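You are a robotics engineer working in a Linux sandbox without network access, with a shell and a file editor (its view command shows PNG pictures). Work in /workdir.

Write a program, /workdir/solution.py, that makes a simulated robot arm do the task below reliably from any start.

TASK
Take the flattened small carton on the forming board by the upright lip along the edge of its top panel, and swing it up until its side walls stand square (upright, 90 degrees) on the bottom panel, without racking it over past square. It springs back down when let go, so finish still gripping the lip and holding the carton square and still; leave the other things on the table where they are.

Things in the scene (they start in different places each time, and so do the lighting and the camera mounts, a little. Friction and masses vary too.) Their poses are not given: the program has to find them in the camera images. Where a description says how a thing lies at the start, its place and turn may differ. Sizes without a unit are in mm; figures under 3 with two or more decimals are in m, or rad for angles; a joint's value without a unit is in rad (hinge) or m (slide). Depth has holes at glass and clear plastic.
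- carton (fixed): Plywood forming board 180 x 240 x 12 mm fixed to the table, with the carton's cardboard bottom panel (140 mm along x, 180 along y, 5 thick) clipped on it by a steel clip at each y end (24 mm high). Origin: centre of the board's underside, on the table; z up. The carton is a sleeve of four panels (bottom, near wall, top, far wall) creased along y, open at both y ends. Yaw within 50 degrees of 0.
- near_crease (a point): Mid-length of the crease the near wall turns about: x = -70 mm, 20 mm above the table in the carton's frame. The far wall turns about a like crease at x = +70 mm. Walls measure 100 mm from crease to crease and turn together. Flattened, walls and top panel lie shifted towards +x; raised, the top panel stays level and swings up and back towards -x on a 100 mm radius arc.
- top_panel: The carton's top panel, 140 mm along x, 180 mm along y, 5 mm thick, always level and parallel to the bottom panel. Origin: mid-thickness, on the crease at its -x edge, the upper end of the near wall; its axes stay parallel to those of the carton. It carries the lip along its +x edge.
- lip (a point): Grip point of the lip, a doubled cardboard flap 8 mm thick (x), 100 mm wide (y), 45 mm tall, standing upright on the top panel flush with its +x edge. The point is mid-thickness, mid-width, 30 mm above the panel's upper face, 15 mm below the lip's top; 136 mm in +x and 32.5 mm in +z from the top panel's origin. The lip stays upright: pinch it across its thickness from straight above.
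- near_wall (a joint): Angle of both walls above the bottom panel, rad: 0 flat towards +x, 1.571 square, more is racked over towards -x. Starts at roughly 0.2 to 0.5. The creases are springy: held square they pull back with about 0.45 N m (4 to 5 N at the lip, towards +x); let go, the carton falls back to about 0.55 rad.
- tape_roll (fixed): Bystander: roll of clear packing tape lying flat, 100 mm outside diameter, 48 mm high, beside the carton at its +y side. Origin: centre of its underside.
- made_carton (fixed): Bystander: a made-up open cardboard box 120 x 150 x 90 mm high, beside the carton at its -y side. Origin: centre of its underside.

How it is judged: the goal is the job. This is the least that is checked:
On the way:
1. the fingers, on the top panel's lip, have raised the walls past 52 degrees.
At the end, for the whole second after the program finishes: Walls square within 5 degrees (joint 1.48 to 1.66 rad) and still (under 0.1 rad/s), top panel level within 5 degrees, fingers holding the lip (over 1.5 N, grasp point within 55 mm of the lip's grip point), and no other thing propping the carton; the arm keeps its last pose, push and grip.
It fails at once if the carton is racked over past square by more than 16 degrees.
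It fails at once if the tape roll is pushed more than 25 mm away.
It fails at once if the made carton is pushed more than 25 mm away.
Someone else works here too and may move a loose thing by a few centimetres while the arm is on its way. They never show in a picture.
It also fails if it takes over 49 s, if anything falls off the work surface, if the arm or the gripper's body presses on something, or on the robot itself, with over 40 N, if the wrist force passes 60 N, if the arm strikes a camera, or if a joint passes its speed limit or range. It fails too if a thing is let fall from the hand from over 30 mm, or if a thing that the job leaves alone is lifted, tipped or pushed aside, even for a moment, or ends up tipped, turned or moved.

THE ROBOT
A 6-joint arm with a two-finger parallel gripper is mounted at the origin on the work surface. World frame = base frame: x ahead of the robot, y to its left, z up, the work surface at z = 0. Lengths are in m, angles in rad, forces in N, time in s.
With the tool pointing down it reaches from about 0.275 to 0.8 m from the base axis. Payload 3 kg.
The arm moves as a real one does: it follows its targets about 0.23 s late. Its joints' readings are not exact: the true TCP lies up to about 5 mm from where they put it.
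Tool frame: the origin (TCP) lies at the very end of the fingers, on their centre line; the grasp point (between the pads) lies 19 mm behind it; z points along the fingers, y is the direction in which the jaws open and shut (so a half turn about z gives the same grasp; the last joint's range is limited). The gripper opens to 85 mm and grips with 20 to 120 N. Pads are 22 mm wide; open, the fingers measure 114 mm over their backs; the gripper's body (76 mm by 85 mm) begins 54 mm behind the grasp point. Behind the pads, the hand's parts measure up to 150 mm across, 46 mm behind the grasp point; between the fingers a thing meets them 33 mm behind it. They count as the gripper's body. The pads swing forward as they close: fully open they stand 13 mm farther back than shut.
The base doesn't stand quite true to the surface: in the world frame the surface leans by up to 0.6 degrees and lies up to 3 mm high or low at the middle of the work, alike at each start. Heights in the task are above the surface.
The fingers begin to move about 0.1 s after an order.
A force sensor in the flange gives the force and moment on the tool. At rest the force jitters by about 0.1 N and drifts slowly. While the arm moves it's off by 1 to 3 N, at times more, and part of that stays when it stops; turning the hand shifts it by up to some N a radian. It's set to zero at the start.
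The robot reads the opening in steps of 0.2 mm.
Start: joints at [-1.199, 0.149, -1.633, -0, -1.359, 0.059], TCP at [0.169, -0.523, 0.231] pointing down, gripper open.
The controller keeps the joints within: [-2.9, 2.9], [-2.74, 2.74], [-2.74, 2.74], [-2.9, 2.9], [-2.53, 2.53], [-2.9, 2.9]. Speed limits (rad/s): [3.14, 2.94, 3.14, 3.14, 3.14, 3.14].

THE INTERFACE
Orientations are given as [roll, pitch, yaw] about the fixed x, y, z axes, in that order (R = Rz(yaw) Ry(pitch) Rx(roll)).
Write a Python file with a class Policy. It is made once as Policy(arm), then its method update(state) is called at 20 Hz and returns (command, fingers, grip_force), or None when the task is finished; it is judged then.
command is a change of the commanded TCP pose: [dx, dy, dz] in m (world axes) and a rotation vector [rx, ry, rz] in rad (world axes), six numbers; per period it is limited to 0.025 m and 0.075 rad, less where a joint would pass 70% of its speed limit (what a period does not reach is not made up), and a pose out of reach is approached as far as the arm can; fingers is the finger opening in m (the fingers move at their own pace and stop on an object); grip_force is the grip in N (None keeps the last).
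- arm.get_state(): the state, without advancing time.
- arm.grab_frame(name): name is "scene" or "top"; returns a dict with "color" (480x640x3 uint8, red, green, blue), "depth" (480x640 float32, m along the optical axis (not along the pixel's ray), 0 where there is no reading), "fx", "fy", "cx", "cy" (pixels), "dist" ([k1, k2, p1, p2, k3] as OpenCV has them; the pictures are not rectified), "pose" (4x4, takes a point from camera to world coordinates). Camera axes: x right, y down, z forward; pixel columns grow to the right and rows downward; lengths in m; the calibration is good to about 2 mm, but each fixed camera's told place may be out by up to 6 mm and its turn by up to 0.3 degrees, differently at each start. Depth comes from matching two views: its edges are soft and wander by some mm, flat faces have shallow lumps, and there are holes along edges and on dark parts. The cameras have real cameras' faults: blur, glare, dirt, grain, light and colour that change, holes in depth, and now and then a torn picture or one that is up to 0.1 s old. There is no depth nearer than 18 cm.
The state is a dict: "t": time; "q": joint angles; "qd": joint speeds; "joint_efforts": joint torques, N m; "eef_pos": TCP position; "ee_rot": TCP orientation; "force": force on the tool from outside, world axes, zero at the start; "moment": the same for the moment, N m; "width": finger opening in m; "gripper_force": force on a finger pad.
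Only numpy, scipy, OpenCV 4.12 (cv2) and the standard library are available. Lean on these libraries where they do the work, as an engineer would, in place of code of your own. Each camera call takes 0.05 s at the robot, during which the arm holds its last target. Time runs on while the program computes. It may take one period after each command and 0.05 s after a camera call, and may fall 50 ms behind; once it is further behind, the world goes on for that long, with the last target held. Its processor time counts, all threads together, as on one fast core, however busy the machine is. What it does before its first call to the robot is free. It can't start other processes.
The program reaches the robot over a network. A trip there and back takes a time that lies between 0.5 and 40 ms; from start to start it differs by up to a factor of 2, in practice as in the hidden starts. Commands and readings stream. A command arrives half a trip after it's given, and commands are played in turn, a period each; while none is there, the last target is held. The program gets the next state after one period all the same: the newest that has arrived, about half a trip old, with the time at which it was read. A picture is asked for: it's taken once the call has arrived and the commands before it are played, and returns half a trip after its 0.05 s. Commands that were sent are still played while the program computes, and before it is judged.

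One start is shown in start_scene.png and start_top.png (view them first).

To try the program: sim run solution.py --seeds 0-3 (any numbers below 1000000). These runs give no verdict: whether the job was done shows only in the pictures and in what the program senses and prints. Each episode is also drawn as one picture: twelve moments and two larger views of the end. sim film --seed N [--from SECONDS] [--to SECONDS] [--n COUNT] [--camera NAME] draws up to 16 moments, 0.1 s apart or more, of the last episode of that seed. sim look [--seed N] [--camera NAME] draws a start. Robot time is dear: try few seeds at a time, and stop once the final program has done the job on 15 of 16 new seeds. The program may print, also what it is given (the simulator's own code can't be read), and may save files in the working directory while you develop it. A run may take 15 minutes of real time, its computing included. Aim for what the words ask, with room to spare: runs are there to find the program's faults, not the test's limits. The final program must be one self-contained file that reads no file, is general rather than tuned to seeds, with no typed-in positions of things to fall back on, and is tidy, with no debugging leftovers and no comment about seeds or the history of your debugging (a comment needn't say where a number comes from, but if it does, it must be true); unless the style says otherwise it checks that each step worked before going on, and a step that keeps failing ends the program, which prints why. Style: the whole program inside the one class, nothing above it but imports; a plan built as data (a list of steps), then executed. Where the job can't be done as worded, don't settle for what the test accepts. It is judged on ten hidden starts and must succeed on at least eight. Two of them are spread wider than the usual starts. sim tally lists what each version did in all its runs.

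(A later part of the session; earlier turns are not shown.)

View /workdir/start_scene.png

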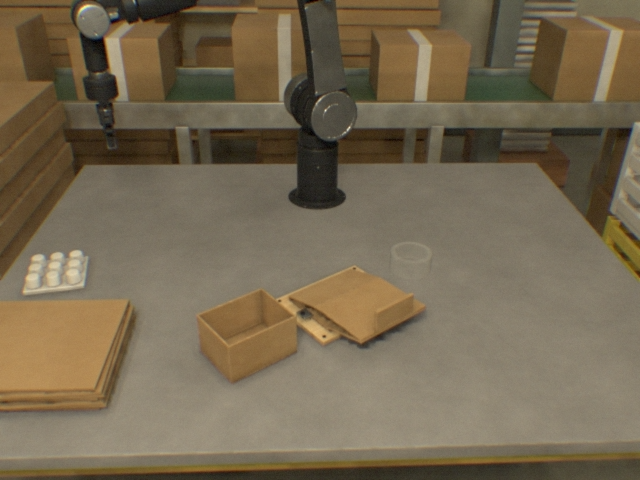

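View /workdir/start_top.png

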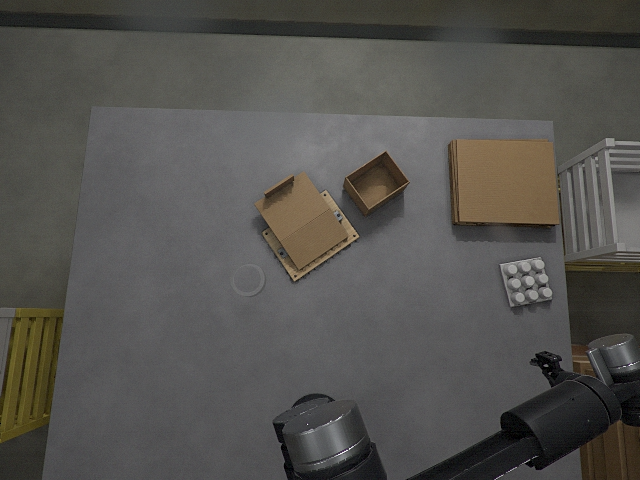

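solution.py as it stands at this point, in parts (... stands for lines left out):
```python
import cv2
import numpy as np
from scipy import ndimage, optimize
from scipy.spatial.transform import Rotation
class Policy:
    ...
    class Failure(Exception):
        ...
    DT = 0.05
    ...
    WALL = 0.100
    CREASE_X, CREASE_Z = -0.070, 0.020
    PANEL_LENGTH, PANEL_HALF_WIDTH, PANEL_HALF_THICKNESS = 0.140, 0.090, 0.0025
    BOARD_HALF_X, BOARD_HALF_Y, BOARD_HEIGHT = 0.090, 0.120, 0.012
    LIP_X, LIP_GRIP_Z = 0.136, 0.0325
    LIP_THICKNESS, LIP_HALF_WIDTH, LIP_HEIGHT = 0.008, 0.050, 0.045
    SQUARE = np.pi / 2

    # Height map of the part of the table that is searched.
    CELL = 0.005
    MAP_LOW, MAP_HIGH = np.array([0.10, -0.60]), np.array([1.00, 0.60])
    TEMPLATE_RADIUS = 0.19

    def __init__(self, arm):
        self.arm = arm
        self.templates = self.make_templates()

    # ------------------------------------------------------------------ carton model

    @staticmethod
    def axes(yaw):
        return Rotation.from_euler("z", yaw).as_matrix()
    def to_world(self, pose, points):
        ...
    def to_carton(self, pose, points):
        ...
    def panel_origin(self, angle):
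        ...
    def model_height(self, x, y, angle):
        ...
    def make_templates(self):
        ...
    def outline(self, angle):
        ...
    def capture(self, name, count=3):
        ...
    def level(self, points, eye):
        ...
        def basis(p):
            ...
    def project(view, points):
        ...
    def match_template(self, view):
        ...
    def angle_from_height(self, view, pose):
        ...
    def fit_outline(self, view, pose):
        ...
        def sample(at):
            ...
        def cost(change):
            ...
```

```bash
cd /workdir; python3 - <<'E'
s=open('solution.py').read()
s=s.replace('''    def __init__(self, arm):
        self.arm = arm
        self.templates = self.make_templates()
''','''    # Hand and motion.
    GRASP_BEHIND_TCP = 0.019
    GRIP_ABOVE_POINT = 0.002     # keeps the fingertips clear of the top panel
    HOVER = 0.080
    OPENING = 0.048
    GRIP_FORCE = 30.0
    FORCE_LIMIT = 30.0
    COMPLIANCE = 0.0004          # m/s of giving way per N
    SWING_TIME = 9.0
    ATTEMPTS = 3

    def __init__(self, arm):
        self.arm = arm
        self.templates = self.make_templates()
        self.state = arm.get_state()
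        self.target = np.array(self.state["eef_pos"])
        self.target_turn = Rotation.from_euler("xyz", self.state["ee_rot"])
        self.fingers = self.OPENING
        self.force_zero = np.zeros(3)
        self.carton = None
        self.pivot = None
        # (name, step, the step that restores a clear start before another attempt)
        self.plan = [
            ("find the carton", self.find_carton),
            ("move above the lip", self.move_above_lip),
            ("straddle the lip", self.straddle_lip),
            ("pinch the lip", self.pinch_lip),
            ("swing the walls up", self.swing_up),
            ("hold the carton square", self.hold_square),
        ]
        self.commands = self.execute()

    def update(self, state):
        self.state = state
        command = next(self.commands, None)
        return None if command is None else (command, self.fingers, self.GRIP_FORCE)

    def execute(self):
        for name, step in self.plan:
            try:
                yield from step()
            except self.Failure as failure:
                print(f"Could not {name}: {failure}")
                return

    # ------------------------------------------------------------------ steps

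    def find_carton(self):
        yield from self.wait(0.1)
        top, scene = self.capture("top"), self.capture("scene")
        pose, error = self.match_template(top)
        if error > 0.015:
            raise self.Failure(f"the best match is {error * 1000:.0f} mm rms off the carton's shape")
        pose[3] = np.mean([self.angle_from_height(view, pose) for view in (top, scene)])
        self.carton = self.fit_outline(top, self.fit_outline(top, pose))
        print(self.carton, error)

    def move_above_lip(self):
        lip = self.grip_position()
        bearing = np.arctan2(lip[1], lip[0])
        yaw = min(self.carton[2] - np.pi / 2, self.carton[2] + np.pi / 2, key=lambda a: abs(a - bearing))
        self.fingers = self.OPENING
        yield from self.move(lip + [0, 0, self.HOVER], 0.25, Rotation.from_euler("xyz", [np.pi, 0, yaw]))
        yield from self.settle(lip + [0, 0, self.HOVER])

    def straddle_lip(self):
        yield from self.zero_force()
        yield from self.move(self.grip_position(), 0.05, force_limit=8.0)
        yield from self.settle(self.grip_position())

    def pinch_lip(self):
        """Closes slowly, and gives way to the finger that touches first so as not to shove the lip."""
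        yield from self.zero_force()
        across = self.axes(self.carton[2])[:, 0]
        for _ in range(round(12.0 / self.DT)):
            push = self.force() @ across
            self.fingers = max(self.fingers - 0.010 * self.DT * np.clip(1.5 - abs(push) / 2.0, 0, 1), 0.0)
            yield self.command(self.target + across * np.clip(2 * self.COMPLIANCE * push, -0.006, 0.006) * self.DT)
            if self.fingers == 0.0:
                break
        yield from self.wait(0.5)
        self.check_grip()

    def swing_up(self):
        """Follows the lip's arc, giving way along the wall and along the creases."""
        axes, start = self.axes(self.carton[2]), self.carton[3]

        def spoke(angle):
            return axes @ [np.cos(angle), 0.0, np.sin(angle)]

        self.pivot = self.state["eef_pos"] - self.WALL * spoke(start)
        centre, radius = self.target - self.WALL * spoke(start), self.WALL
        for share in self.ramp(self.SWING_TIME):
            angle = start + share * (self.SQUARE - start)
            give = self.COMPLIANCE * self.DT * self.force()
            radius += give @ spoke(angle)
            centre = centre + (give @ axes[:, 1]) * axes[:, 1]
            yield self.command(centre + radius * spoke(angle))
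            self.check_grip()

    def hold_square(self):
        yield from self.wait(1.5)
        print(self.held_angle(), self.force() @ self.axes(self.carton[2]))

    # ------------------------------------------------------------------ arm

    def grip_position(self):
        """The TCP position that puts the pads on the lip of the flattened carton."""
        height = self.LIP_GRIP_Z + self.GRIP_ABOVE_POINT - self.GRASP_BEHIND_TCP
        return self.to_world(self.carton, self.panel_origin(self.carton[3]) + [self.LIP_X, 0.0, height])

    def held_angle(self):
        x, _, z = (self.state["eef_pos"] - self.pivot) @ self.axes(self.carton[2])
        return np.arctan2(z, x)

    def force(self):
        return self.state["force"] - self.force_zero

    def check_grip(self):
        width, force = self.state["width"], self.state["gripper_force"]
        if abs(width - self.LIP_THICKNESS) > 0.005 or force < 3.0:
            raise self.Failure(f"no lip in the fingers (opening {width * 1000:.1f} mm, {force:.1f} N)")

    def command(self, position, turn=None):
        """The command that takes the commanded pose to the given one."""
        turn = self.target_turn if turn is None else turn
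        change = np.concatenate([position - self.target, (turn * self.target_turn.inv()).as_rotvec()])
        self.target, self.target_turn = position, turn
        return change

    def ramp(self, duration):
        """Shares from 0 to 1, one a period, that start and end gently."""
        count = int(np.ceil(duration / self.DT))
        return (1 - np.cos(np.pi * np.arange(1, count + 1) / count)) / 2

    def wait(self, duration):
        for _ in range(round(duration / self.DT)):
            yield np.zeros(6)

    def zero_force(self):
        readings = []
        for _ in range(5):
            yield np.zeros(6)
            readings.append(self.state["force"])
        self.force_zero = np.mean(readings, axis=0)

    def move(self, goal, speed, turn=None, force_limit=FORCE_LIMIT):
        start, start_turn = self.target, self.target_turn
        swing = np.zeros(3) if turn is None else (turn * start_turn.inv()).as_rotvec()
        for share in self.ramp(max(np.linalg.norm(goal - start) / speed, np.linalg.norm(swing) / 0.8, 0.3)):
            if np.linalg.norm(self.force()) > force_limit:
                raise self.Failure("the hand ran into something")
            yield self.command(start + share * (goal - start), Rotation.from_rotvec(share * swing) * start_turn)

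    def settle(self, goal):
        yield from self.wait(0.6)
        print(goal - self.state["eef_pos"], (self.target_turn*Rotation.from_euler("xyz", self.state["ee_rot"]).inv()).as_rotvec())
''')
open('solution.py','w').write(s)
E
cat > wrap.txt <<'E'


Base = Policy
class Policy(Base):
    def __init__(s, arm):
        super().__init__(arm); s.log=[]; s.fr=[]
        g=arm.grab_frame
        class A:
            def grab_frame(_,n):
                f=g(n); s.fr.append((s.state['t'],n,f)); return f
            get_state=staticmethod(arm.get_state)
        s.arm=A()
    def update(s, st):
        import pickle,time
        r=super().update(st)
        s.log.append(dict(st,target=s.target.copy(),fingers=s.fingers,f=s.force()))
        if r is None:
            n='data/r%d.pkl'%(time.time()*1000); print(n)
            for c in ('top','scene')*3: s.arm.grab_frame(c)
            pickle.dump(dict(log=s.log,fr=s.fr,carton=s.carton,pivot=s.pivot),open(n,'wb'))
        return r
E
cat > show.py <<'E'
import sys,pickle,numpy as np,glob
from solution import Policy
np.set_printoptions(precision=1,suppress=True,linewidth=200,floatmode='fixed')
for n in sys.argv[3:]:
    d=pickle.load(open(n,'rb')); R=Policy.axes(d['carton'][2]); o=np.r_[d['carton'][:2],0]; print(n,d['carton'])
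    for l in d['log'][::int(sys.argv[2])]:
        if l['t']>float(sys.argv[1]): print('%.2f'%l['t'],(l['eef_pos']-o)@R*1e3,(l['target']-l['eef_pos'])@R*1e3,'F',l['f']@R,'w %.1f %.1f g %.1f'%(l['fingers']*1e3,l['width']*1e3,l['gripper_force']),'M',l['moment']@R)
E
cat solution.py wrap.txt > dbg.py; sim run dbg.py --seeds 0-1; python3 show.py 6 4 data/r*.pkl; ls pics
```

```text
seed 0: ran (32.13 s, 0.63 s of it while the program computed)
  peaks (forces smoothed over 0.04 s; joint_speed as a share of its limit): {'wrist_N': 13.82, 'joint_speed': 0.21}
  printed:
    [ 0.53308182 -0.06938244 -0.47185195  0.47929313] 0.009490131
    [ 0.00015936  0.00071805 -0.00068772] [3.61274576e-05 6.30778010e-04 3.25631639e-04]
    [-1.36665899e-04  8.75858521e-05 -6.43763430e-04] [-0.00139184  0.00070991 -0.00023501]
    1.5835298739016153 [ 5.54895014  0.36842214 -2.04575592]
    data/r1799213979956.pkl
seed 1: ran (30.26 s, 0.54 s of it while the program computed)
  peaks (forces smoothed over 0.04 s; joint_speed as a share of its limit): {'wrist_N': 13.14, 'joint_speed': 0.26}
  printed:
    [0.49663421 0.01769968 0.51724817 0.31573363] 0.007323841
    [ 0.00015665  0.00017681 -0.00062133] [-0.00019947  0.00060033  0.00060711]
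    [-0.00015042  0.00034182 -0.00070079] [0.00123202 0.0007221  0.00023452]
    1.5906948696517385 [ 4.84431705 -0.10079644  4.72746592]
    data/r1799213979480.pkl
seed 0 drawn, picture: /workdir/pics/film_10_0.png
seed 1 drawn, picture: /workdir/pics/film_10_1.png
2 run
data/r1799213979480.pkl [0.5 0.0 0.5 0.3]
6.19 [161.1  -0.4 103.3] [ -0.0   0.4 -22.1] F [ 0.4  0.6 -0.5] w 48.0 47.9 g 0.0 M [ 0.0 -0.0  0.0]
6.39 [161.0  -0.4  88.7] [  0.0   0.4 -17.4] F [-0.1  0.7  0.3] w 48.0 47.9 g 0.0 M [ 0.0 -0.0  0.0]
6.59 [161.0  -0.4  77.0] [  0.1   0.4 -10.3] F [ 0.4 -0.2 -0.4] w 48.0 47.9 g 0.0 M [-0.0 -0.0  0.0]
6.79 [160.9  -0.3  69.9] [ 0.1  0.3 -3.4] F [ 0.7 -0.2 -0.6] w 48.0 47.9 g 0.0 M [ 0.0 -0.0  0.0]
6.99 [161.0  -0.4  67.7] [ 0.1  0.4 -1.2] F [ 1.0  0.1 -0.2] w 48.0 47.9 g 0.0 M [ 0.0 -0.0  0.0]
7.19 [161.0  -0.4  67.4] [ 0.0  0.4 -0.8] F [0.1 0.1 0.1] w 48.0 47.9 g 0.0 M [ 0.0 -0.0  0.0]
7.39 [161.0  -0.4  67.2] [ 0.1  0.4 -0.7] F [ 0.2 -0.3 -0.0] w 48.0 47.9 g 0.0 M [-0.0 -0.0  0.0]
7.59 [161.0  -0.4  67.2] [ 0.1  0.4 -0.6] F [-0.1 -0.1  0.0] w 47.0 47.9 g 0.0 M [ 0.0 -0.0  0.0]
7.79 [161.0  -0.4  67.1] [ 0.1  0.4 -0.6] F [-0.1 -0.2 -0.0] w 45.0 46.6 g 0.0 M [ 0.0 -0.0  0.0]
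7.99 [161.0  -0.4  67.1] [ 0.1  0.4 -0.6] F [ 0.4 -0.1  0.4] w 43.0 44.5 g 0.0 M [ 0.0 -0.0  0.0]
8.19 [161.0  -0.3  67.1] [ 0.1  0.3 -0.6] F [0.2 0.3 0.2] w 41.0 42.6 g 0.0 M [ 0.0 -0.0  0.0]
8.39 [161.0  -0.4  67.1] [ 0.1  0.4 -0.6] F [ 0.1 -0.3  0.3] w 39.0 40.5 g 0.0 M [-0.0 -0.0  0.0]
8.59 [161.0  -0.4  67.1] [ 0.2  0.4 -0.6] F [ 0.2 -0.2  0.3] w 37.0 38.6 g 0.0 M [-0.0 -0.0  0.0]
8.79 [161.0  -0.4  67.1] [ 0.2  0.4 -0.6] F [0.2 0.2 0.4] w 35.0 36.7 g 0.0 M [ 0.0 -0.0  0.0]
8.99 [161.0  -0.4  67.1] [ 0.2  0.4 -0.6] F [0.2 0.2 0.2] w 33.0 34.6 g 0.0 M [ 0.0 -0.0  0.0]
9.19 [161.0  -0.4  67.1] [ 0.2  0.4 -0.6] F [ 0.0 -0.0  0.4] w 31.0 32.6 g 0.0 M [ 0.0 -0.0  0.0]
9.39 [161.0  -0.4  67.1] [ 0.2  0.4 -0.5] F [-0.0  0.2  0.2] w 29.0 30.5 g 0.0 M [-0.0 -0.0  0.0]
9.59 [161.0  -0.3  67.1] [ 0.2  0.3 -0.6] F [ 0.0 -0.0  0.3] w 27.0 28.6 g 0.0 M [-0.0 -0.0  0.0]
9.79 [161.0  -0.4  67.1] [ 0.2  0.4 -0.6] F [ 0.1 -0.0  0.3] w 25.0 26.5 g 0.0 M [-0.0 -0.0  0.0]
9.99 [160.8  -0.3  66.7] [ 0.3  0.3 -0.2] F [-0.5  0.0 -0.3] w 23.0 24.6 g 0.0 M [ 0.0 -0.0  0.0]
10.19 [160.7  -0.3  66.3] [0.5 0.3 0.2] F [ 0.4  0.1 -0.1] w 21.0 22.7 g 0.0 M [-0.0 -0.0  0.0]
10.39 [160.7  -0.3  66.3] [0.5 0.3 0.2] F [ 0.1 -0.1 -0.2] w 19.0 20.6 g 0.0 M [-0.0 -0.0  0.0]
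10.59 [160.7  -0.3  66.3] [0.5 0.3 0.2] F [ 0.0 -0.1 -0.0] w 17.0 18.7 g 0.0 M [-0.0 -0.0  0.0]
10.79 [160.7  -0.3  66.3] [0.6 0.3 0.2] F [ 0.3 -0.5  0.3] w 15.0 16.5 g 0.0 M [-0.0 -0.0  0.0]
10.99 [160.7  -0.3  66.3] [0.7 0.3 0.2] F [ 1.4 -0.6 -0.1] w 13.1 14.6 g 0.4 M [-0.0 -0.2  0.0]
11.19 [161.2  -0.2  66.4] [0.9 0.2 0.2] F [ 5.5 -1.6  1.6] w 13.1 13.1 g 2.7 M [-0.3 -1.0  0.0]
11.39 [161.3  -0.2  66.4] [1.8 0.2 0.2] F [ 5.7 -1.9  1.5] w 13.1 13.1 g 2.7 M [-0.3 -1.0  0.1]
11.59 [161.6   0.2  66.6] [ 2.0 -0.2 -0.0] F [-0.3 -0.2 -0.4] w 12.4 13.1 g 0.0 M [ 0.0 -0.0  0.0]
11.79 [163.6   0.1  66.9] [-0.0 -0.1 -0.4] F [-0.3 -0.0 -0.8] w 10.4 11.9 g 0.0 M [ 0.0 -0.0  0.0]
11.99 [163.6   0.1  66.9] [-0.1 -0.1 -0.3] F [-0.2 -0.9 -0.2] w 8.4 10.0 g 0.0 M [ 0.0 -0.0  0.0]
12.19 [163.6   0.1  66.9] [-0.2 -0.1 -0.4] F [-1.0 -0.8 -1.2] w 6.4 8.3 g 12.7 M [-0.1 -0.3  0.1]
12.39 [163.6   0.1  66.9] [-0.5 -0.1 -0.4] F [-2.1 -1.3 -1.6] w 5.5 7.8 g 29.2 M [-0.2 -0.4  0.2]
12.59 [163.6   0.0  66.9] [-0.9 -0.0 -0.4] F [-2.1 -0.6 -1.1] w 4.7 7.8 g 29.3 M [-0.2 -0.4  0.2]
12.79 [163.6   0.0  66.9] [-1.3 -0.0 -0.4] F [-2.3 -0.8 -1.1] w 4.2 7.8 g 29.3 M [-0.2 -0.4  0.2]
12.99 [163.6   0.1  66.9] [-1.6 -0.1 -0.4] F [-2.2 -1.0 -1.0] w 3.5 7.8 g 29.3 M [-0.2 -0.4  0.2]
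13.19 [163.6   0.1  66.9] [-2.0 -0.1 -0.4] F [-2.4 -1.0 -1.5] w 2.9 7.8 g 29.3 M [-0.2 -0.4  0.2]
13.39 [163.5   0.1  66.8] [-1.1 -0.1 -0.2] F [ 8.7 -2.1  3.5] w 2.4 7.6 g 29.3 M [-0.4 -2.2  0.3]
13.59 [163.5   0.1  67.0] [ 0.1 -0.1 -0.5] F [ 7.7 -2.5  2.3] w 2.4 7.6 g 29.3 M [-0.4 -2.0  0.3]
13.79 [163.5   0.1  67.0] [ 1.4 -0.1 -0.5] F [ 7.8 -2.1  1.7] w 2.4 7.6 g 29.3 M [-0.4 -2.0  0.3]
13.99 [163.5   0.1  67.0] [ 2.6 -0.1 -0.5] F [ 7.9 -2.5  1.9] w 2.4 7.6 g 29.3 M [-0.4 -2.0  0.3]
14.19 [163.5   0.1  67.3] [ 3.1 -0.1 -0.7] F [-0.1 -1.6 -0.5] w 1.4 7.6 g 29.9 M [-0.3 -0.7  0.3]
14.39 [163.6   0.0  67.0] [ 2.2 -0.0 -0.4] F [-6.8 -0.1 -1.2] w 1.3 7.6 g 33.4 M [-0.1  0.2  0.2]
14.59 [163.6   0.0  66.8] [ 1.2 -0.0 -0.2] F [-5.7  0.3 -1.0] w 1.3 7.6 g 33.5 M [-0.1  0.1  0.2]
14.79 [163.6   0.0  66.8] [ 0.2 -0.0 -0.2] F [-5.9  0.1 -1.0] w 1.3 7.6 g 33.5 M [-0.1  0.1  0.2]
14.99 [163.6   0.0  66.8] [-0.7 -0.0 -0.2] F [-5.6  0.6 -1.1] w 1.3 7.6 g 33.5 M [-0.1  0.1  0.2]
15.19 [163.6   0.0  66.8] [-1.6 -0.0 -0.2] F [-6.0  0.3 -1.1] w 1.3 7.6 g 33.5 M [-0.1  0.1  0.2]
15.39 [163.7   0.1  66.3] [-1.5 -0.1  0.3] F [ 4.7 -0.8  2.3] w 0.9 7.6 g 31.7 M [-0.2 -1.7  0.3]
15.59 [163.5   0.1  67.0] [-0.4 -0.1 -0.4] F [ 5.1 -2.0  0.4] w 0.9 7.6 g 29.9 M [-0.3 -1.6  0.3]
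15.79 [163.5   0.1  67.0] [ 0.4 -0.1 -0.4] F [ 5.2 -2.1  0.6] w 0.9 7.6 g 29.9 M [-0.4 -1.7  0.3]
15.99 [163.5   0.1  67.0] [ 1.2 -0.1 -0.4] F [ 5.1 -2.2  0.4] w 0.9 7.6 g 29.9 M [-0.4 -1.7  0.3]
16.19 [163.5   0.1  66.9] [ 2.1 -0.1 -0.4] F [ 5.2 -2.2  0.6] w 0.9 7.6 g 29.9 M [-0.4 -1.7  0.3]
16.39 [163.5   0.1  67.0] [ 2.8 -0.1 -0.4] F [ 4.9 -1.7  0.4] w 0.9 7.6 g 29.9 M [-0.3 -1.6  0.3]
16.59 [163.5   0.0  67.4] [ 2.2 -0.0 -0.8] F [-7.3 -0.4 -1.8] w 0.4 7.6 g 31.9 M [-0.1  0.4  0.2]
16.79 [163.6   0.0  67.0] [ 1.0 -0.0 -0.4] F [-6.7  0.3 -0.7] w 0.4 7.6 g 32.5 M [-0.1  0.2  0.2]
16.99 [163.6   0.0  67.0] [-0.1 -0.0 -0.4] F [-6.6 -0.0 -1.1] w 0.4 7.6 g 32.5 M [-0.1  0.2  0.2]
17.19 [163.6   0.0  67.0] [-1.2 -0.0 -0.4] F [-6.6  0.3 -1.0] w 0.4 7.6 g 32.5 M [-0.1  0.2  0.2]
17.39 [163.6   0.0  67.0] [-2.2 -0.0 -0.4] F [-6.6 -0.1 -0.8] w 0.4 7.6 g 32.5 M [-0.1  0.2  0.2]
17.59 [163.6   0.1  66.5] [-2.3 -0.1  0.0] F [ 6.0 -1.1  1.6] w 0.0 7.6 g 30.3 M [-0.3 -1.8  0.3]
17.79 [163.4   0.1  67.3] [-2.1 -0.1 -0.8] F [ 7.2 -2.0  1.1] w 0.0 7.6 g 29.3 M [-0.5 -1.9  0.3]
17.99 [163.4   0.2  67.4] [-1.9 -0.2 -0.8] F [ 7.7 -2.0  1.2] w 0.0 7.6 g 29.3 M [-0.5 -2.0  0.3]
18.19 [163.4   0.2  67.4] [-1.5 -0.4 -0.4] F [ 7.5 -2.2  1.6] w 0.0 7.6 g 29.3 M [-0.5 -2.0  0.3]
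18.39 [163.4   0.1  67.4] [-1.0 -0.5  0.3] F [ 7.8 -2.3  1.0] w 0.0 7.6 g 29.3 M [-0.5 -2.0  0.3]
18.59 [163.4   0.1  67.4] [-0.7 -0.7  1.3] F [ 7.6 -1.9  1.5] w 0.0 7.6 g 29.3 M [-0.5 -2.0  0.3]
18.79 [163.4   0.1  67.4] [-0.5 -0.9  2.6] F [ 7.4 -2.2  1.3] w 0.0 7.6 g 29.3 M [-0.5 -2.0  0.3]
18.99 [163.4   0.1  67.4] [-0.4 -1.0  4.2] F [ 7.9 -2.1  1.4] w 0.0 7.6 g 29.3 M [-0.5 -2.0  0.3]
19.19 [163.4   0.2  67.4] [-0.5 -1.2  6.1] F [ 7.8 -2.1  1.4] w 0.0 7.6 g 29.3 M [-0.5 -2.0  0.3]
19.39 [162.9   0.2  68.9] [-0.2 -1.6  6.7] F [ 7.0 -5.2  0.4] w 0.0 7.6 g 29.8 M [-0.9 -1.9  0.3]
19.59 [162.3   0.4  70.7] [-0.3 -2.2  7.2] F [ 2.8 -7.4 -0.5] w 0.0 7.6 g 31.1 M [-1.3 -1.3  0.3]
19.79 [161.6   0.5  72.6] [-0.6 -3.1  7.8] F [  0.7 -10.0  -1.7] w 0.0 7.6 g 31.9 M [-1.8 -1.0  0.2]
19.99 [160.7   0.5  74.9] [-1.1 -4.0  8.0] F [ -2.0 -10.1  -2.5] w 0.0 7.6 g 32.8 M [-1.8 -0.6  0.2]
20.19 [159.5   0.2  77.7] [-1.8 -4.2  7.7] F [-4.9 -3.9 -4.0] w 0.0 7.6 g 33.8 M [-0.9 -0.1  0.2]
20.39 [158.1  -0.0  80.9] [-2.7 -4.0  7.0] F [-10.8   0.1  -7.3] w 0.0 7.6 g 35.5 M [-0.1  1.0  0.2]
20.59 [156.7  -0.1  83.7] [-3.9 -3.9  6.7] F [-8.7  0.9 -6.1] w 0.0 7.6 g 34.4 M [0.2 0.5 0.1]
20.79 [155.1  -0.1  86.7] [-4.9 -3.7  6.4] F [-6.0  2.1 -4.9] w 0.0 7.6 g 32.5 M [0.2 0.1 0.1]
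20.99 [153.2  -0.2  89.9] [-5.7 -3.4  6.0] F [-2.3  3.1 -4.7] w 0.0 7.6 g 30.6 M [ 0.5 -0.3  0.1]
21.19 [150.5  -0.5  93.8] [-5.7 -2.6  5.0] F [-0.7  7.2 -4.0] w 0.0 7.6 g 29.2 M [ 1.3 -0.5  0.1]
21.39 [148.3  -0.4  96.9] [-6.2 -2.2  4.9] F [-0.6  5.9 -3.0] w 0.0 7.6 g 29.2 M [ 1.0 -0.7  0.2]
21.59 [145.7  -0.5 100.2] [-6.5 -1.7  4.6] F [ 2.1  6.2 -1.9] w 0.0 7.6 g 29.2 M [ 1.2 -1.0  0.2]
21.79 [142.8  -0.4 103.6] [-6.6 -1.2  4.2] F [ 2.7  5.5 -2.4] w 0.0 7.6 g 29.2 M [ 0.9 -1.0  0.2]
21.99 [139.7  -0.4 106.8] [-6.7 -0.8  3.9] F [ 2.5  5.3 -1.7] w 0.0 7.6 g 29.2 M [ 1.0 -1.1  0.2]
22.19 [136.5  -0.4 109.9] [-6.8 -0.5  3.7] F [ 3.5  4.3 -1.0] w 0.0 7.6 g 29.2 M [ 0.7 -1.2  0.2]
22.39 [133.1  -0.4 113.0] [-6.8 -0.2  3.5] F [ 3.8  3.6 -0.6] w 0.0 7.6 g 29.3 M [ 0.6 -1.2  0.3]
22.59 [129.5  -0.4 116.0] [-6.6  0.1  3.2] F [4.1 3.8 0.4] w 0.0 7.6 g 29.5 M [ 0.6 -1.2  0.3]
22.79 [125.7  -0.4 118.7] [-6.4  0.3  3.0] F [4.9 2.4 0.5] w 0.0 7.6 g 29.9 M [ 0.5 -1.4  0.3]
22.99 [121.7  -0.3 121.3] [-6.1  0.5  2.9] F [4.8 2.2 0.9] w 0.0 7.6 g 30.3 M [ 0.3 -1.4  0.3]
23.19 [117.7  -0.3 123.7] [-5.9  0.6  2.8] F [5.2 0.8 0.6] w 0.0 7.6 g 30.7 M [ 0.1 -1.4  0.3]
23.39 [113.7  -0.2 125.8] [-5.6  0.5  2.6] F [ 4.2 -1.2 -0.4] w 0.0 7.6 g 31.0 M [-0.2 -1.4  0.3]
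23.59 [109.8  -0.1 127.8] [-5.5  0.3  2.3] F [ 3.9 -2.0 -1.5] w 0.0 7.6 g 31.2 M [-0.5 -1.3  0.3]
23.79 [105.9  -0.1 129.5] [-5.4  0.0  2.0] F [ 3.3 -3.4 -3.1] w 0.0 7.6 g 31.2 M [-0.6 -1.2  0.3]
23.99 [102.0  -0.1 130.9] [-5.4 -0.2  1.5] F [ 3.4 -2.1 -4.9] w 0.0 7.6 g 31.1 M [-0.6 -1.2  0.3]
24.19 [ 98.3  -0.2 132.2] [-5.3 -0.3  1.0] F [ 3.0 -1.6 -4.6] w 0.0 7.6 g 30.8 M [-0.4 -1.2  0.3]
24.39 [ 94.7  -0.3 133.2] [-5.2 -0.3  0.5] F [ 3.1 -0.2 -5.2] w 0.0 7.6 g 30.6 M [-0.2 -1.2  0.3]
24.59 [ 91.1  -0.4 134.1] [-4.9 -0.3  0.0] F [ 4.2 -0.0 -3.9] w 0.0 7.6 g 30.6 M [-0.0 -1.3  0.3]
24.79 [ 87.5  -0.4 134.8] [-4.4 -0.2 -0.2] F [ 4.7  1.0 -1.4] w 0.0 7.6 g 30.8 M [ 0.1 -1.5  0.3]
24.99 [ 84.1  -0.4 135.4] [-3.9 -0.1 -0.3] F [5.5 0.8 0.1] w 0.0 7.6 g 31.2 M [ 0.1 -1.5  0.3]
25.19 [ 81.5  -0.5 135.8] [-3.9  0.0 -0.1] F [5.7 1.4 2.3] w 0.0 7.6 g 30.6 M [ 0.2 -1.5  0.3]
25.39 [ 78.8  -0.4 136.1] [-3.5  0.1 -0.1] F [4.6 1.6 1.1] w 0.0 7.6 g 30.5 M [ 0.2 -1.5  0.3]
25.59 [ 76.3  -0.4 136.4] [-3.2  0.2 -0.1] F [5.3 1.2 0.3] w 0.0 7.6 g 30.3 M [ 0.1 -1.5  0.3]
25.79 [ 73.9  -0.5 136.6] [-2.6  0.4 -0.2] F [ 5.3  1.1 -0.0] w 0.0 7.6 g 30.4 M [ 0.2 -1.5  0.3]
25.99 [ 72.0  -0.5 136.7] [-2.4  0.5 -0.3] F [ 5.3  1.2 -1.4] w 0.0 7.6 g 30.0 M [ 0.3 -1.5  0.3]
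26.19 [ 70.3  -0.5 136.8] [-1.9  0.5 -0.5] F [ 4.9  0.8 -3.3] w 0.0 7.6 g 29.9 M [ 0.1 -1.5  0.3]
26.39 [ 68.9  -0.5 136.8] [-1.5  0.5 -0.8] F [ 5.2  0.0 -3.3] w 0.0 7.6 g 29.8 M [ 0.0 -1.5  0.3]
26.59 [ 67.9  -0.4 136.7] [-1.2  0.5 -1.0] F [ 5.2  0.1 -2.2] w 0.0 7.6 g 29.7 M [-0.0 -1.5  0.3]
26.79 [ 67.1  -0.5 136.7] [-0.8  0.4 -1.0] F [ 5.3 -0.2  0.1] w 0.0 7.6 g 29.6 M [-0.0 -1.5  0.3]
26.99 [ 66.7  -0.5 136.7] [-0.4  0.4 -0.9] F [5.5 0.2 1.5] w 0.0 7.6 g 29.7 M [ 0.0 -1.4  0.3]
27.19 [ 66.4  -0.5 136.6] [-0.2  0.5 -0.9] F [5.3 0.0 3.3] w 0.0 7.6 g 29.8 M [ 0.1 -1.4  0.3]
27.39 [ 66.3  -0.5 136.6] [-0.1  0.5 -0.9] F [5.0 0.1 4.2] w 0.0 7.6 g 30.0 M [ 0.1 -1.4  0.3]
27.59 [ 66.3  -0.5 136.6] [-0.1  0.5 -0.9] F [ 5.1 -0.1  4.5] w 0.0 7.6 g 30.0 M [ 0.1 -1.4  0.3]
27.79 [ 66.3  -0.5 136.6] [-0.1  0.5 -0.9] F [ 5.4 -0.0  4.7] w 0.0 7.6 g 30.0 M [ 0.1 -1.4  0.3]
27.99 [ 66.3  -0.5 136.6] [-0.1  0.4 -0.9] F [5.3 0.1 4.7] w 0.0 7.6 g 30.0 M [ 0.0 -1.4  0.3]
28.19 [ 66.3  -0.5 136.6] [-0.1  0.5 -0.9] F [5.4 0.2 4.7] w 0.0 7.6 g 30.0 M [ 0.1 -1.4  0.3]
28.39 [ 66.3  -0.5 136.6] [-0.1  0.4 -0.9] F [ 5.1 -0.2  4.8] w 0.0 7.6 g 30.0 M [ 0.1 -1.4  0.3]
data/r1799213979956.pkl [ 0.5 -0.1 -0.5  0.5]
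6.03 [155.0   0.0 119.7] [ -0.2  -0.0 -21.3] F [-0.2  0.9  0.6] w 48.0 47.9 g 0.0 M [-0.4  0.1  0.1]
6.22 [154.9  -0.0 105.3] [ -0.2   0.0 -17.4] F [ 0.3 -0.6 -0.1] w 48.0 47.9 g 0.0 M [-0.4  0.1  0.1]
6.42 [154.8  -0.0  93.5] [ -0.1   0.0 -11.1] F [-0.3  0.1 -0.0] w 48.0 47.9 g 0.0 M [-0.4  0.1  0.1]
6.62 [154.8  -0.0  85.7] [-0.1  0.0 -4.1] F [-0.3  0.3  0.5] w 48.0 47.9 g 0.0 M [-0.4  0.1  0.1]
6.83 [154.8  -0.0  82.9] [-0.1  0.0 -1.3] F [0.0 0.8 0.2] w 48.0 47.9 g 0.0 M [-0.4  0.1  0.1]
7.03 [154.9  -0.0  82.4] [-0.2  0.0 -0.8] F [-0.1  0.7 -0.1] w 48.0 47.9 g 0.0 M [-0.4  0.1  0.1]
7.22 [154.9  -0.0  82.2] [-0.1  0.0 -0.6] F [-0.3  0.7  0.3] w 48.0 47.9 g 0.0 M [-0.4  0.1  0.1]
7.42 [154.9  -0.0  82.2] [-0.1  0.0 -0.5] F [-0.2 -0.2 -0.3] w 47.5 47.9 g 0.0 M [-0.4  0.1  0.1]
7.62 [154.9  -0.0  82.1] [-0.1  0.0 -0.5] F [-0.1 -0.1 -0.4] w 45.5 47.1 g 0.0 M [-0.4  0.1  0.1]
7.83 [154.9  -0.0  82.1] [-0.1  0.0 -0.5] F [ 0.0 -0.1 -0.1] w 43.5 45.2 g 0.0 M [-0.4  0.1  0.1]
8.03 [154.9  -0.0  82.1] [-0.1  0.0 -0.5] F [ 0.3 -0.3  0.1] w 41.5 43.0 g 0.0 M [-0.4  0.1  0.1]
8.22 [154.8  -0.0  82.1] [-0.1  0.0 -0.5] F [ 0.3 -0.2  0.2] w 39.5 41.1 g 0.0 M [-0.4  0.1  0.1]
8.43 [154.9  -0.0  82.1] [-0.0  0.0 -0.5] F [ 0.3 -0.1 -0.1] w 37.5 39.0 g 0.0 M [-0.4  0.1  0.1]
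8.62 [154.9  -0.0  82.1] [-0.0  0.0 -0.5] F [ 0.3 -0.2  0.0] w 35.5 37.1 g 0.0 M [-0.4  0.1  0.1]
8.82 [154.9  -0.0  82.1] [ 0.0  0.0 -0.5] F [ 0.1 -0.2  0.1] w 33.5 35.0 g 0.0 M [-0.4  0.0  0.1]
9.03 [154.8  -0.0  82.1] [ 0.1  0.0 -0.5] F [ 0.2 -0.1  0.2] w 31.5 33.1 g 0.0 M [-0.4  0.1  0.1]
9.22 [154.9  -0.0  82.1] [ 0.1  0.0 -0.5] F [ 0.2 -0.4 -0.0] w 29.5 31.0 g 0.0 M [-0.4  0.1  0.1]
9.43 [154.6  -0.1  81.3] [0.3 0.1 0.3] F [ 0.1 -0.2 -0.1] w 27.5 29.0 g 0.0 M [-0.4  0.1  0.1]
9.62 [154.6  -0.1  81.2] [0.4 0.1 0.4] F [ 0.4 -0.1  0.2] w 25.5 27.1 g 0.0 M [-0.4  0.1  0.1]
9.82 [154.6  -0.2  81.2] [0.5 0.2 0.4] F [ 0.6 -0.3 -0.4] w 23.5 25.0 g 0.0 M [-0.4  0.1  0.1]
10.03 [154.7  -0.5  81.2] [0.4 0.5 0.4] F [ 0.4 -0.5 -0.2] w 21.5 23.1 g 0.0 M [-0.4  0.1  0.1]
10.22 [154.7  -0.5  81.2] [0.5 0.5 0.4] F [ 0.2 -0.3  0.6] w 19.5 21.0 g 0.0 M [-0.4  0.0  0.1]
10.43 [154.7  -0.5  81.2] [0.5 0.5 0.4] F [ 0.8 -0.5  0.5] w 17.5 19.1 g 0.0 M [-0.4  0.1  0.1]
10.62 [154.7  -0.5  81.2] [0.6 0.5 0.4] F [ 0.2 -0.5  0.6] w 15.5 17.0 g 0.0 M [-0.4  0.1  0.1]
10.82 [154.8  -0.5  81.3] [0.5 0.5 0.3] F [ 0.4 -0.9  0.3] w 13.5 15.1 g 0.0 M [-0.4  0.1  0.1]
11.03 [155.8  -0.2  82.2] [-0.4  0.2 -0.6] F [ 0.1 -0.1 -0.1] w 11.5 13.1 g 0.0 M [-0.4  0.1  0.1]
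11.22 [155.6  -0.2  82.2] [-0.5  0.2 -0.5] F [-5.7 -0.5 -2.7] w 10.5 11.0 g 3.0 M [-0.5  1.0  0.2]
11.43 [155.4  -0.2  82.1] [-1.5  0.2 -0.5] F [-7.9 -0.2 -4.4] w 10.5 10.6 g 4.0 M [-0.4  1.3  0.2]
11.62 [155.4  -0.2  82.1] [-2.7  0.2 -0.5] F [-8.3 -0.3 -4.3] w 10.5 10.6 g 4.0 M [-0.4  1.3  0.2]
11.82 [155.4  -0.2  82.1] [-3.9  0.2 -0.5] F [-7.7  0.0 -4.0] w 10.5 10.6 g 4.0 M [-0.4  1.3  0.2]
12.03 [153.6  -0.9  80.5] [-2.2  0.9  1.1] F [ 0.6 -1.2 -0.7] w 9.0 10.4 g 0.0 M [-0.4  0.0  0.1]
12.22 [153.3  -0.9  82.1] [-1.2  0.9 -0.5] F [ 3.5 -0.2  0.6] w 9.0 9.1 g 1.8 M [-0.4 -0.6  0.2]
12.43 [153.1  -0.7  82.5] [-0.2  0.7 -0.9] F [ 4.5 -2.5  0.9] w 9.0 9.1 g 2.3 M [-0.9 -0.8  0.1]
12.62 [153.1  -0.7  82.5] [ 0.5  0.7 -0.9] F [ 4.6 -2.8  1.4] w 9.0 9.1 g 2.3 M [-0.9 -0.8  0.2]
12.82 [153.1  -0.7  82.5] [ 1.2  0.7 -0.9] F [ 4.5 -2.6  1.3] w 9.0 9.1 g 2.3 M [-0.9 -0.8  0.1]
13.03 [153.1  -0.7  82.5] [ 1.9  0.7 -0.9] F [ 4.5 -3.0  1.2] w 9.0 9.1 g 2.3 M [-0.9 -0.8  0.1]
13.22 [153.1  -0.7  82.6] [ 2.5  0.7 -0.9] F [ 2.7 -3.4  0.3] w 8.9 8.9 g 1.4 M [-0.9 -0.5  0.1]
13.43 [153.4  -0.4  83.0] [ 1.5  0.4 -1.4] F [-7.3 -1.3 -2.6] w 8.4 8.5 g 5.4 M [-0.6  1.1  0.2]
13.62 [153.6  -0.4  82.5] [ 0.3  0.4 -0.9] F [-5.5 -2.1 -1.7] w 8.4 8.5 g 5.9 M [-0.7  0.8  0.2]
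13.82 [153.6  -0.4  82.5] [-0.6  0.4 -0.9] F [-5.5 -1.9 -1.5] w 8.4 8.5 g 5.9 M [-0.7  0.8  0.2]
14.03 [153.6  -0.4  82.5] [-1.5  0.4 -0.9] F [-5.4 -1.9 -1.7] w 8.4 8.5 g 5.9 M [-0.7  0.8  0.2]
14.22 [153.6  -0.4  82.5] [-2.3  0.4 -0.8] F [-5.6 -1.7 -1.7] w 8.4 8.5 g 5.9 M [-0.7  0.8  0.2]
14.43 [153.7  -0.4  81.9] [-2.2  0.4 -0.3] F [ 5.3 -1.3  3.3] w 8.2 8.5 g 4.7 M [-0.5 -1.0  0.2]
14.62 [153.5  -0.5  82.4] [-1.0  0.5 -0.8] F [ 5.7 -0.8  1.5] w 8.2 8.3 g 6.6 M [-0.4 -1.1  0.2]
14.82 [153.5  -0.5  82.4] [-0.1  0.5 -0.8] F [ 5.6 -0.4  1.8] w 8.2 8.3 g 6.6 M [-0.4 -1.1  0.2]
15.03 [153.5  -0.5  82.4] [ 0.8  0.5 -0.8] F [ 5.5 -0.7  1.8] w 8.2 8.3 g 6.6 M [-0.4 -1.1  0.2]
15.22 [153.5  -0.5  82.4] [ 1.7  0.5 -0.8] F [ 5.4 -0.6  2.0] w 8.2 8.3 g 6.6 M [-0.4 -1.1  0.2]
15.43 [153.4  -0.4  82.9] [ 1.8  0.4 -1.3] F [-3.3 -1.4 -3.1] w 7.6 8.3 g 8.1 M [-0.6  0.5  0.2]
15.62 [153.7  -0.4  82.2] [ 0.6  0.4 -0.6] F [-4.8 -2.6 -2.2] w 7.6 8.1 g 20.1 M [-0.8  0.4  0.3]
15.82 [153.7  -0.4  82.2] [-0.2  0.4 -0.6] F [-5.0 -3.0 -2.4] w 7.6 8.1 g 20.1 M [-0.8  0.4  0.3]
16.02 [153.7  -0.4  82.2] [-1.0  0.4 -0.6] F [-4.6 -3.0 -2.0] w 7.6 8.1 g 20.1 M [-0.8  0.4  0.3]
16.23 [153.7  -0.4  82.2] [-1.8  0.4 -0.6] F [-4.9 -2.8 -2.3] w 7.6 8.1 g 20.1 M [-0.8  0.4  0.3]
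16.43 [153.7  -0.4  82.2] [-2.6  0.4 -0.6] F [-4.6 -2.6 -1.6] w 7.6 8.1 g 20.1 M [-0.8  0.4  0.3]
16.62 [153.8  -0.5  81.8] [-2.0  0.5 -0.2] F [ 7.0 -1.4  1.9] w 7.2 7.8 g 26.6 M [-0.6 -1.8  0.4]
16.82 [153.6  -0.5  82.3] [-0.9  0.5 -0.7] F [ 5.1 -0.8  1.2] w 7.2 7.8 g 26.5 M [-0.5 -1.4  0.4]
17.02 [153.6  -0.5  82.3] [-0.1  0.5 -0.7] F [ 5.0 -0.9  1.1] w 7.2 7.8 g 26.5 M [-0.5 -1.4  0.4]
17.23 [153.6  -0.5  82.3] [ 0.7  0.5 -0.6] F [ 5.2 -1.0  1.2] w 7.2 7.8 g 26.5 M [-0.5 -1.4  0.4]
17.43 [153.6  -0.4  82.3] [ 1.7  0.4 -0.7] F [ 6.9 -3.2  1.9] w 7.2 7.8 g 26.7 M [-1.0 -1.7  0.4]
17.62 [153.3  -0.4  82.9] [ 2.5  0.4 -1.3] F [ 0.5 -2.9 -2.0] w 6.7 7.8 g 28.0 M [-0.9 -0.8  0.4]
17.82 [153.5  -0.2  82.5] [ 1.9  0.2 -0.9] F [-3.0 -6.6 -0.8] w 6.2 7.8 g 31.0 M [-1.6 -0.2  0.4]
18.02 [153.6  -0.2  82.3] [ 1.4  0.2 -0.6] F [-2.4 -6.7 -0.2] w 5.9 7.8 g 31.1 M [-1.6 -0.3  0.4]
18.23 [153.6  -0.2  82.3] [ 0.9  0.2 -0.7] F [-2.5 -7.1 -0.6] w 5.5 7.8 g 31.1 M [-1.6 -0.3  0.4]
18.43 [153.6  -0.2  82.3] [ 0.5  0.2 -0.7] F [-2.7 -6.8 -0.4] w 5.3 7.8 g 31.1 M [-1.6 -0.3  0.4]
18.62 [153.6  -0.2  82.3] [ 0.1  0.2 -0.7] F [-2.7 -7.0 -1.1] w 4.9 7.8 g 31.1 M [-1.6 -0.3  0.4]
18.82 [153.6  -0.2  82.3] [-0.4  0.2 -0.7] F [-2.4 -7.1 -0.7] w 4.6 7.8 g 31.1 M [-1.6 -0.3  0.4]
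19.02 [153.6  -0.2  82.3] [-0.8  0.2 -0.7] F [-2.5 -7.0 -0.9] w 4.3 7.8 g 31.1 M [-1.6 -0.3  0.4]
19.23 [153.6  -0.2  82.3] [-1.2  0.2 -0.6] F [-2.4 -6.9 -0.4] w 3.8 7.8 g 31.1 M [-1.6 -0.3  0.4]
19.43 [153.6  -0.2  82.2] [-1.4  0.2 -0.6] F [ 2.7 -5.9  2.2] w 3.3 7.8 g 30.9 M [-1.5 -1.2  0.4]
19.62 [153.6  -0.2  82.2] [-1.4  0.2 -0.6] F [ 2.9 -5.8  1.9] w 3.3 7.8 g 30.9 M [-1.5 -1.2  0.4]
19.82 [153.6  -0.2  82.2] [-1.4  0.2 -0.6] F [ 2.6 -6.0  2.1] w 3.3 7.8 g 30.9 M [-1.5 -1.2  0.4]
20.02 [153.6  -0.2  82.2] [-1.3 -0.1 -0.4] F [ 2.6 -5.9  2.3] w 3.3 7.8 g 30.9 M [-1.5 -1.2  0.4]
20.23 [153.5  -0.2  82.2] [-1.2 -0.6  0.0] F [ 2.7 -5.9  2.1] w 3.3 7.8 g 30.9 M [-1.5 -1.2  0.4]
20.43 [153.6  -0.2  82.2] [-1.2 -1.1  0.7] F [ 2.9 -6.2  1.7] w 3.3 7.8 g 30.9 M [-1.5 -1.2  0.4]
20.62 [153.6  -0.2  82.2] [-1.4 -1.6  1.6] F [ 2.6 -5.6  2.1] w 3.3 7.8 g 30.9 M [-1.5 -1.2  0.4]
20.82 [153.4  -0.2  82.6] [-1.5 -2.0  2.3] F [ 3.7 -5.7  1.0] w 3.3 7.8 g 30.5 M [-1.3 -1.4  0.4]
21.02 [153.0  -0.3  83.3] [-1.7 -2.3  2.9] F [ 2.2 -3.9 -0.1] w 3.3 7.8 g 30.1 M [-1.1 -1.2  0.4]
21.23 [151.9  -0.5  85.4] [-1.2 -2.2  2.3] F [2.7 0.5 0.0] w 3.3 7.8 g 29.3 M [-0.3 -1.0  0.3]
21.43 [151.0  -0.5  87.2] [-1.3 -2.0  2.1] F [ 0.3  2.0 -1.5] w 3.3 7.8 g 29.3 M [-0.2 -0.7  0.3]
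21.62 [150.0  -0.7  88.8] [-1.5 -1.5  2.2] F [-0.2  5.0 -2.6] w 3.3 7.6 g 29.5 M [ 0.4 -0.6  0.3]
21.82 [149.0  -1.0  90.5] [-2.0 -0.7  2.4] F [-0.8  9.5 -2.9] w 3.3 7.6 g 29.4 M [ 1.2 -0.4  0.3]
22.02 [147.9  -1.0  92.3] [-2.4  0.1  2.6] F [-1.4 10.5 -2.9] w 3.3 7.6 g 29.4 M [ 1.4 -0.4  0.3]
22.23 [146.7  -1.1  94.1] [-3.0  1.1  2.8] F [-1.4 12.1 -3.6] w 3.3 7.6 g 29.4 M [ 1.6 -0.4  0.3]
22.43 [145.2  -1.0  96.1] [-3.6  2.0  2.9] F [-0.1 11.0 -2.6] w 3.3 7.6 g 29.7 M [ 1.3 -0.6  0.3]
22.62 [143.5  -0.8  98.3] [-3.9  2.4  2.9] F [ 0.8  5.9 -2.5] w 3.3 7.6 g 30.0 M [ 0.6 -0.7  0.4]
22.82 [141.7  -0.6 100.6] [-4.2  2.5  3.0] F [ 1.5  3.8 -1.8] w 3.3 7.6 g 30.5 M [-0.0 -1.0  0.4]
23.02 [139.3  -0.1 103.3] [-4.1  1.8  2.9] F [ 3.7 -6.0  0.3] w 3.3 7.6 g 31.2 M [-1.5 -1.3  0.4]
23.23 [137.0  -0.2 105.7] [-4.1  1.4  3.1] F [ 2.5 -5.0  0.0] w 3.3 7.6 g 30.9 M [-1.4 -1.2  0.4]
23.43 [134.6  -0.2 108.1] [-4.3  1.1  3.2] F [ 3.6 -4.1 -0.4] w 3.3 7.6 g 30.8 M [-1.2 -1.2  0.4]
23.62 [132.0  -0.2 110.6] [-4.3  0.6  3.2] F [ 3.7 -5.3 -1.1] w 3.3 7.6 g 30.7 M [-1.4 -1.2  0.4]
23.82 [129.2  -0.2 113.1] [-4.4  0.2  3.1] F [ 3.8 -4.7 -0.5] w 3.3 7.6 g 30.5 M [-1.4 -1.2  0.4]
24.02 [126.3  -0.3 115.5] [-4.5 -0.0  3.0] F [ 2.7 -2.8 -2.2] w 3.3 7.6 g 30.1 M [-1.0 -1.1  0.4]
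24.23 [123.1  -0.3 117.8] [-4.6 -0.2  2.9] F [ 3.6 -2.7 -1.3] w 3.3 7.6 g 29.5 M [-0.9 -1.1  0.4]
24.43 [120.0  -0.3 120.1] [-4.7 -0.4  2.7] F [ 2.6 -2.5 -1.9] w 3.3 7.6 g 29.2 M [-0.8 -1.0  0.4]
24.62 [116.7  -0.4 122.1] [-4.9 -0.4  2.4] F [ 2.5 -0.5 -3.1] w 3.3 7.6 g 29.2 M [-0.5 -0.9  0.4]
24.82 [113.4  -0.5 124.1] [-5.1 -0.3  2.0] F [ 2.0  0.6 -4.4] w 3.3 7.6 g 29.2 M [-0.3 -0.9  0.4]
25.02 [110.1  -0.5 125.9] [-5.2 -0.2  1.6] F [ 3.0  1.3 -4.3] w 3.3 7.6 g 29.2 M [-0.1 -1.0  0.4]
25.23 [106.6  -0.6 127.5] [-5.3 -0.0  1.3] F [ 3.1  1.8 -3.4] w 3.3 7.6 g 29.2 M [-0.0 -1.1  0.4]
25.43 [103.1  -0.6 129.1] [-5.2  0.2  1.0] F [ 4.0  2.3 -2.2] w 3.3 7.6 g 29.3 M [ 0.0 -1.2  0.4]
25.62 [ 99.6  -0.6 130.4] [-5.1  0.5  0.8] F [ 4.3  2.7 -0.6] w 3.3 7.6 g 29.3 M [ 0.2 -1.3  0.4]
25.82 [ 96.2  -0.6 131.6] [-4.8  0.7  0.7] F [ 4.3  2.3 -0.2] w 3.3 7.6 g 29.5 M [ 0.1 -1.3  0.4]
26.02 [ 92.7  -0.6 132.7] [-4.5  0.8  0.7] F [4.6 2.0 1.2] w 3.3 7.6 g 29.9 M [-0.0 -1.4  0.4]
26.23 [ 89.4  -0.5 133.6] [-4.2  0.8  0.6] F [4.9 0.6 0.8] w 3.3 7.6 g 30.3 M [-0.2 -1.5  0.4]
26.43 [ 86.5  -0.4 134.3] [-4.2  0.7  0.6] F [ 5.1 -1.8  0.2] w 3.3 7.6 g 29.9 M [-0.5 -1.4  0.4]
26.62 [ 83.5  -0.4 134.9] [-4.1  0.5  0.5] F [ 5.1 -2.4 -1.2] w 3.3 7.6 g 29.7 M [-0.7 -1.4  0.4]
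26.82 [ 80.7  -0.4 135.4] [-3.9  0.3  0.3] F [ 4.8 -2.8 -2.2] w 3.3 7.6 g 29.3 M [-0.7 -1.3  0.4]
27.02 [ 78.1  -0.4 135.8] [-3.7  0.2 -0.0] F [ 4.8 -1.9 -3.5] w 3.3 7.6 g 29.2 M [-0.7 -1.3  0.4]
27.23 [ 75.7  -0.4 136.1] [-3.5  0.1 -0.4] F [ 4.4 -0.9 -4.0] w 3.3 7.6 g 29.2 M [-0.6 -1.3  0.4]
27.43 [ 73.5  -0.5 136.3] [-3.3  0.1 -0.7] F [ 5.3 -0.3 -3.2] w 3.3 7.6 g 29.2 M [-0.5 -1.3  0.4]
27.62 [ 71.6  -0.5 136.5] [-3.1  0.1 -0.9] F [ 5.1 -0.3 -1.7] w 3.3 7.6 g 29.2 M [-0.4 -1.3  0.4]
27.82 [ 69.8  -0.5 136.5] [-2.8  0.1 -1.0] F [ 4.9 -0.4 -0.1] w 3.3 7.6 g 29.2 M [-0.4 -1.3  0.4]
28.02 [ 68.2  -0.5 136.6] [-2.5  0.1 -0.9] F [5.4 0.3 1.8] w 3.3 7.6 g 29.3 M [-0.3 -1.4  0.4]
28.23 [ 66.8  -0.5 136.6] [-2.1  0.2 -0.6] F [5.3 0.5 2.8] w 3.3 7.6 g 29.4 M [-0.2 -1.4  0.4]
28.43 [ 65.6  -0.5 136.6] [-1.6  0.2 -0.5] F [5.6 0.8 2.3] w 3.3 7.6 g 29.3 M [-0.2 -1.4  0.4]
28.62 [ 64.7  -0.6 136.6] [-1.1  0.3 -0.4] F [5.8 1.1 0.2] w 3.3 7.6 g 29.4 M [-0.2 -1.4  0.4]
28.82 [ 64.0  -0.5 136.7] [-0.6  0.4 -0.4] F [ 5.0  0.8 -0.1] w 3.3 7.6 g 29.4 M [-0.2 -1.4  0.4]
29.02 [ 63.6  -0.5 136.7] [-0.3  0.4 -0.4] F [ 5.4  0.7 -0.2] w 3.3 7.6 g 29.5 M [-0.3 -1.4  0.4]
29.23 [ 63.6  -0.5 136.7] [-0.2  0.4 -0.4] F [ 5.4 -0.3 -1.3] w 3.3 7.6 g 29.5 M [-0.3 -1.4  0.4]
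29.43 [ 63.5  -0.5 136.7] [-0.2  0.4 -0.4] F [ 5.5  0.3 -1.7] w 3.3 7.6 g 29.4 M [-0.4 -1.4  0.4]
29.62 [ 63.5  -0.5 136.7] [-0.2  0.4 -0.4] F [ 5.7  0.4 -1.7] w 3.3 7.6 g 29.4 M [-0.3 -1.4  0.4]
29.82 [ 63.5  -0.5 136.7] [-0.2  0.4 -0.4] F [ 5.7  0.2 -1.4] w 3.3 7.6 g 29.4 M [-0.3 -1.4  0.4]
30.02 [ 63.5  -0.5 136.7] [-0.2  0.4 -0.4] F [ 5.4  0.5 -1.7] w 3.3 7.6 g 29.4 M [-0.3 -1.4  0.4]
30.23 [ 63.5  -0.5 136.7] [-0.2  0.4 -0.4] F [ 5.7  0.1 -1.8] w 3.3 7.6 g 29.4 M [-0.3 -1.4  0.4]
30.43 [ 63.5  -0.5 136.7] [-0.2  0.4 -0.4] F [ 5.5  0.4 -2.0] w 3.3 7.6 g 29.4 M [-0.3 -1.4  0.4]
film_10_0.png
film_10_1.png
fit.png
scene.png
top.png
```

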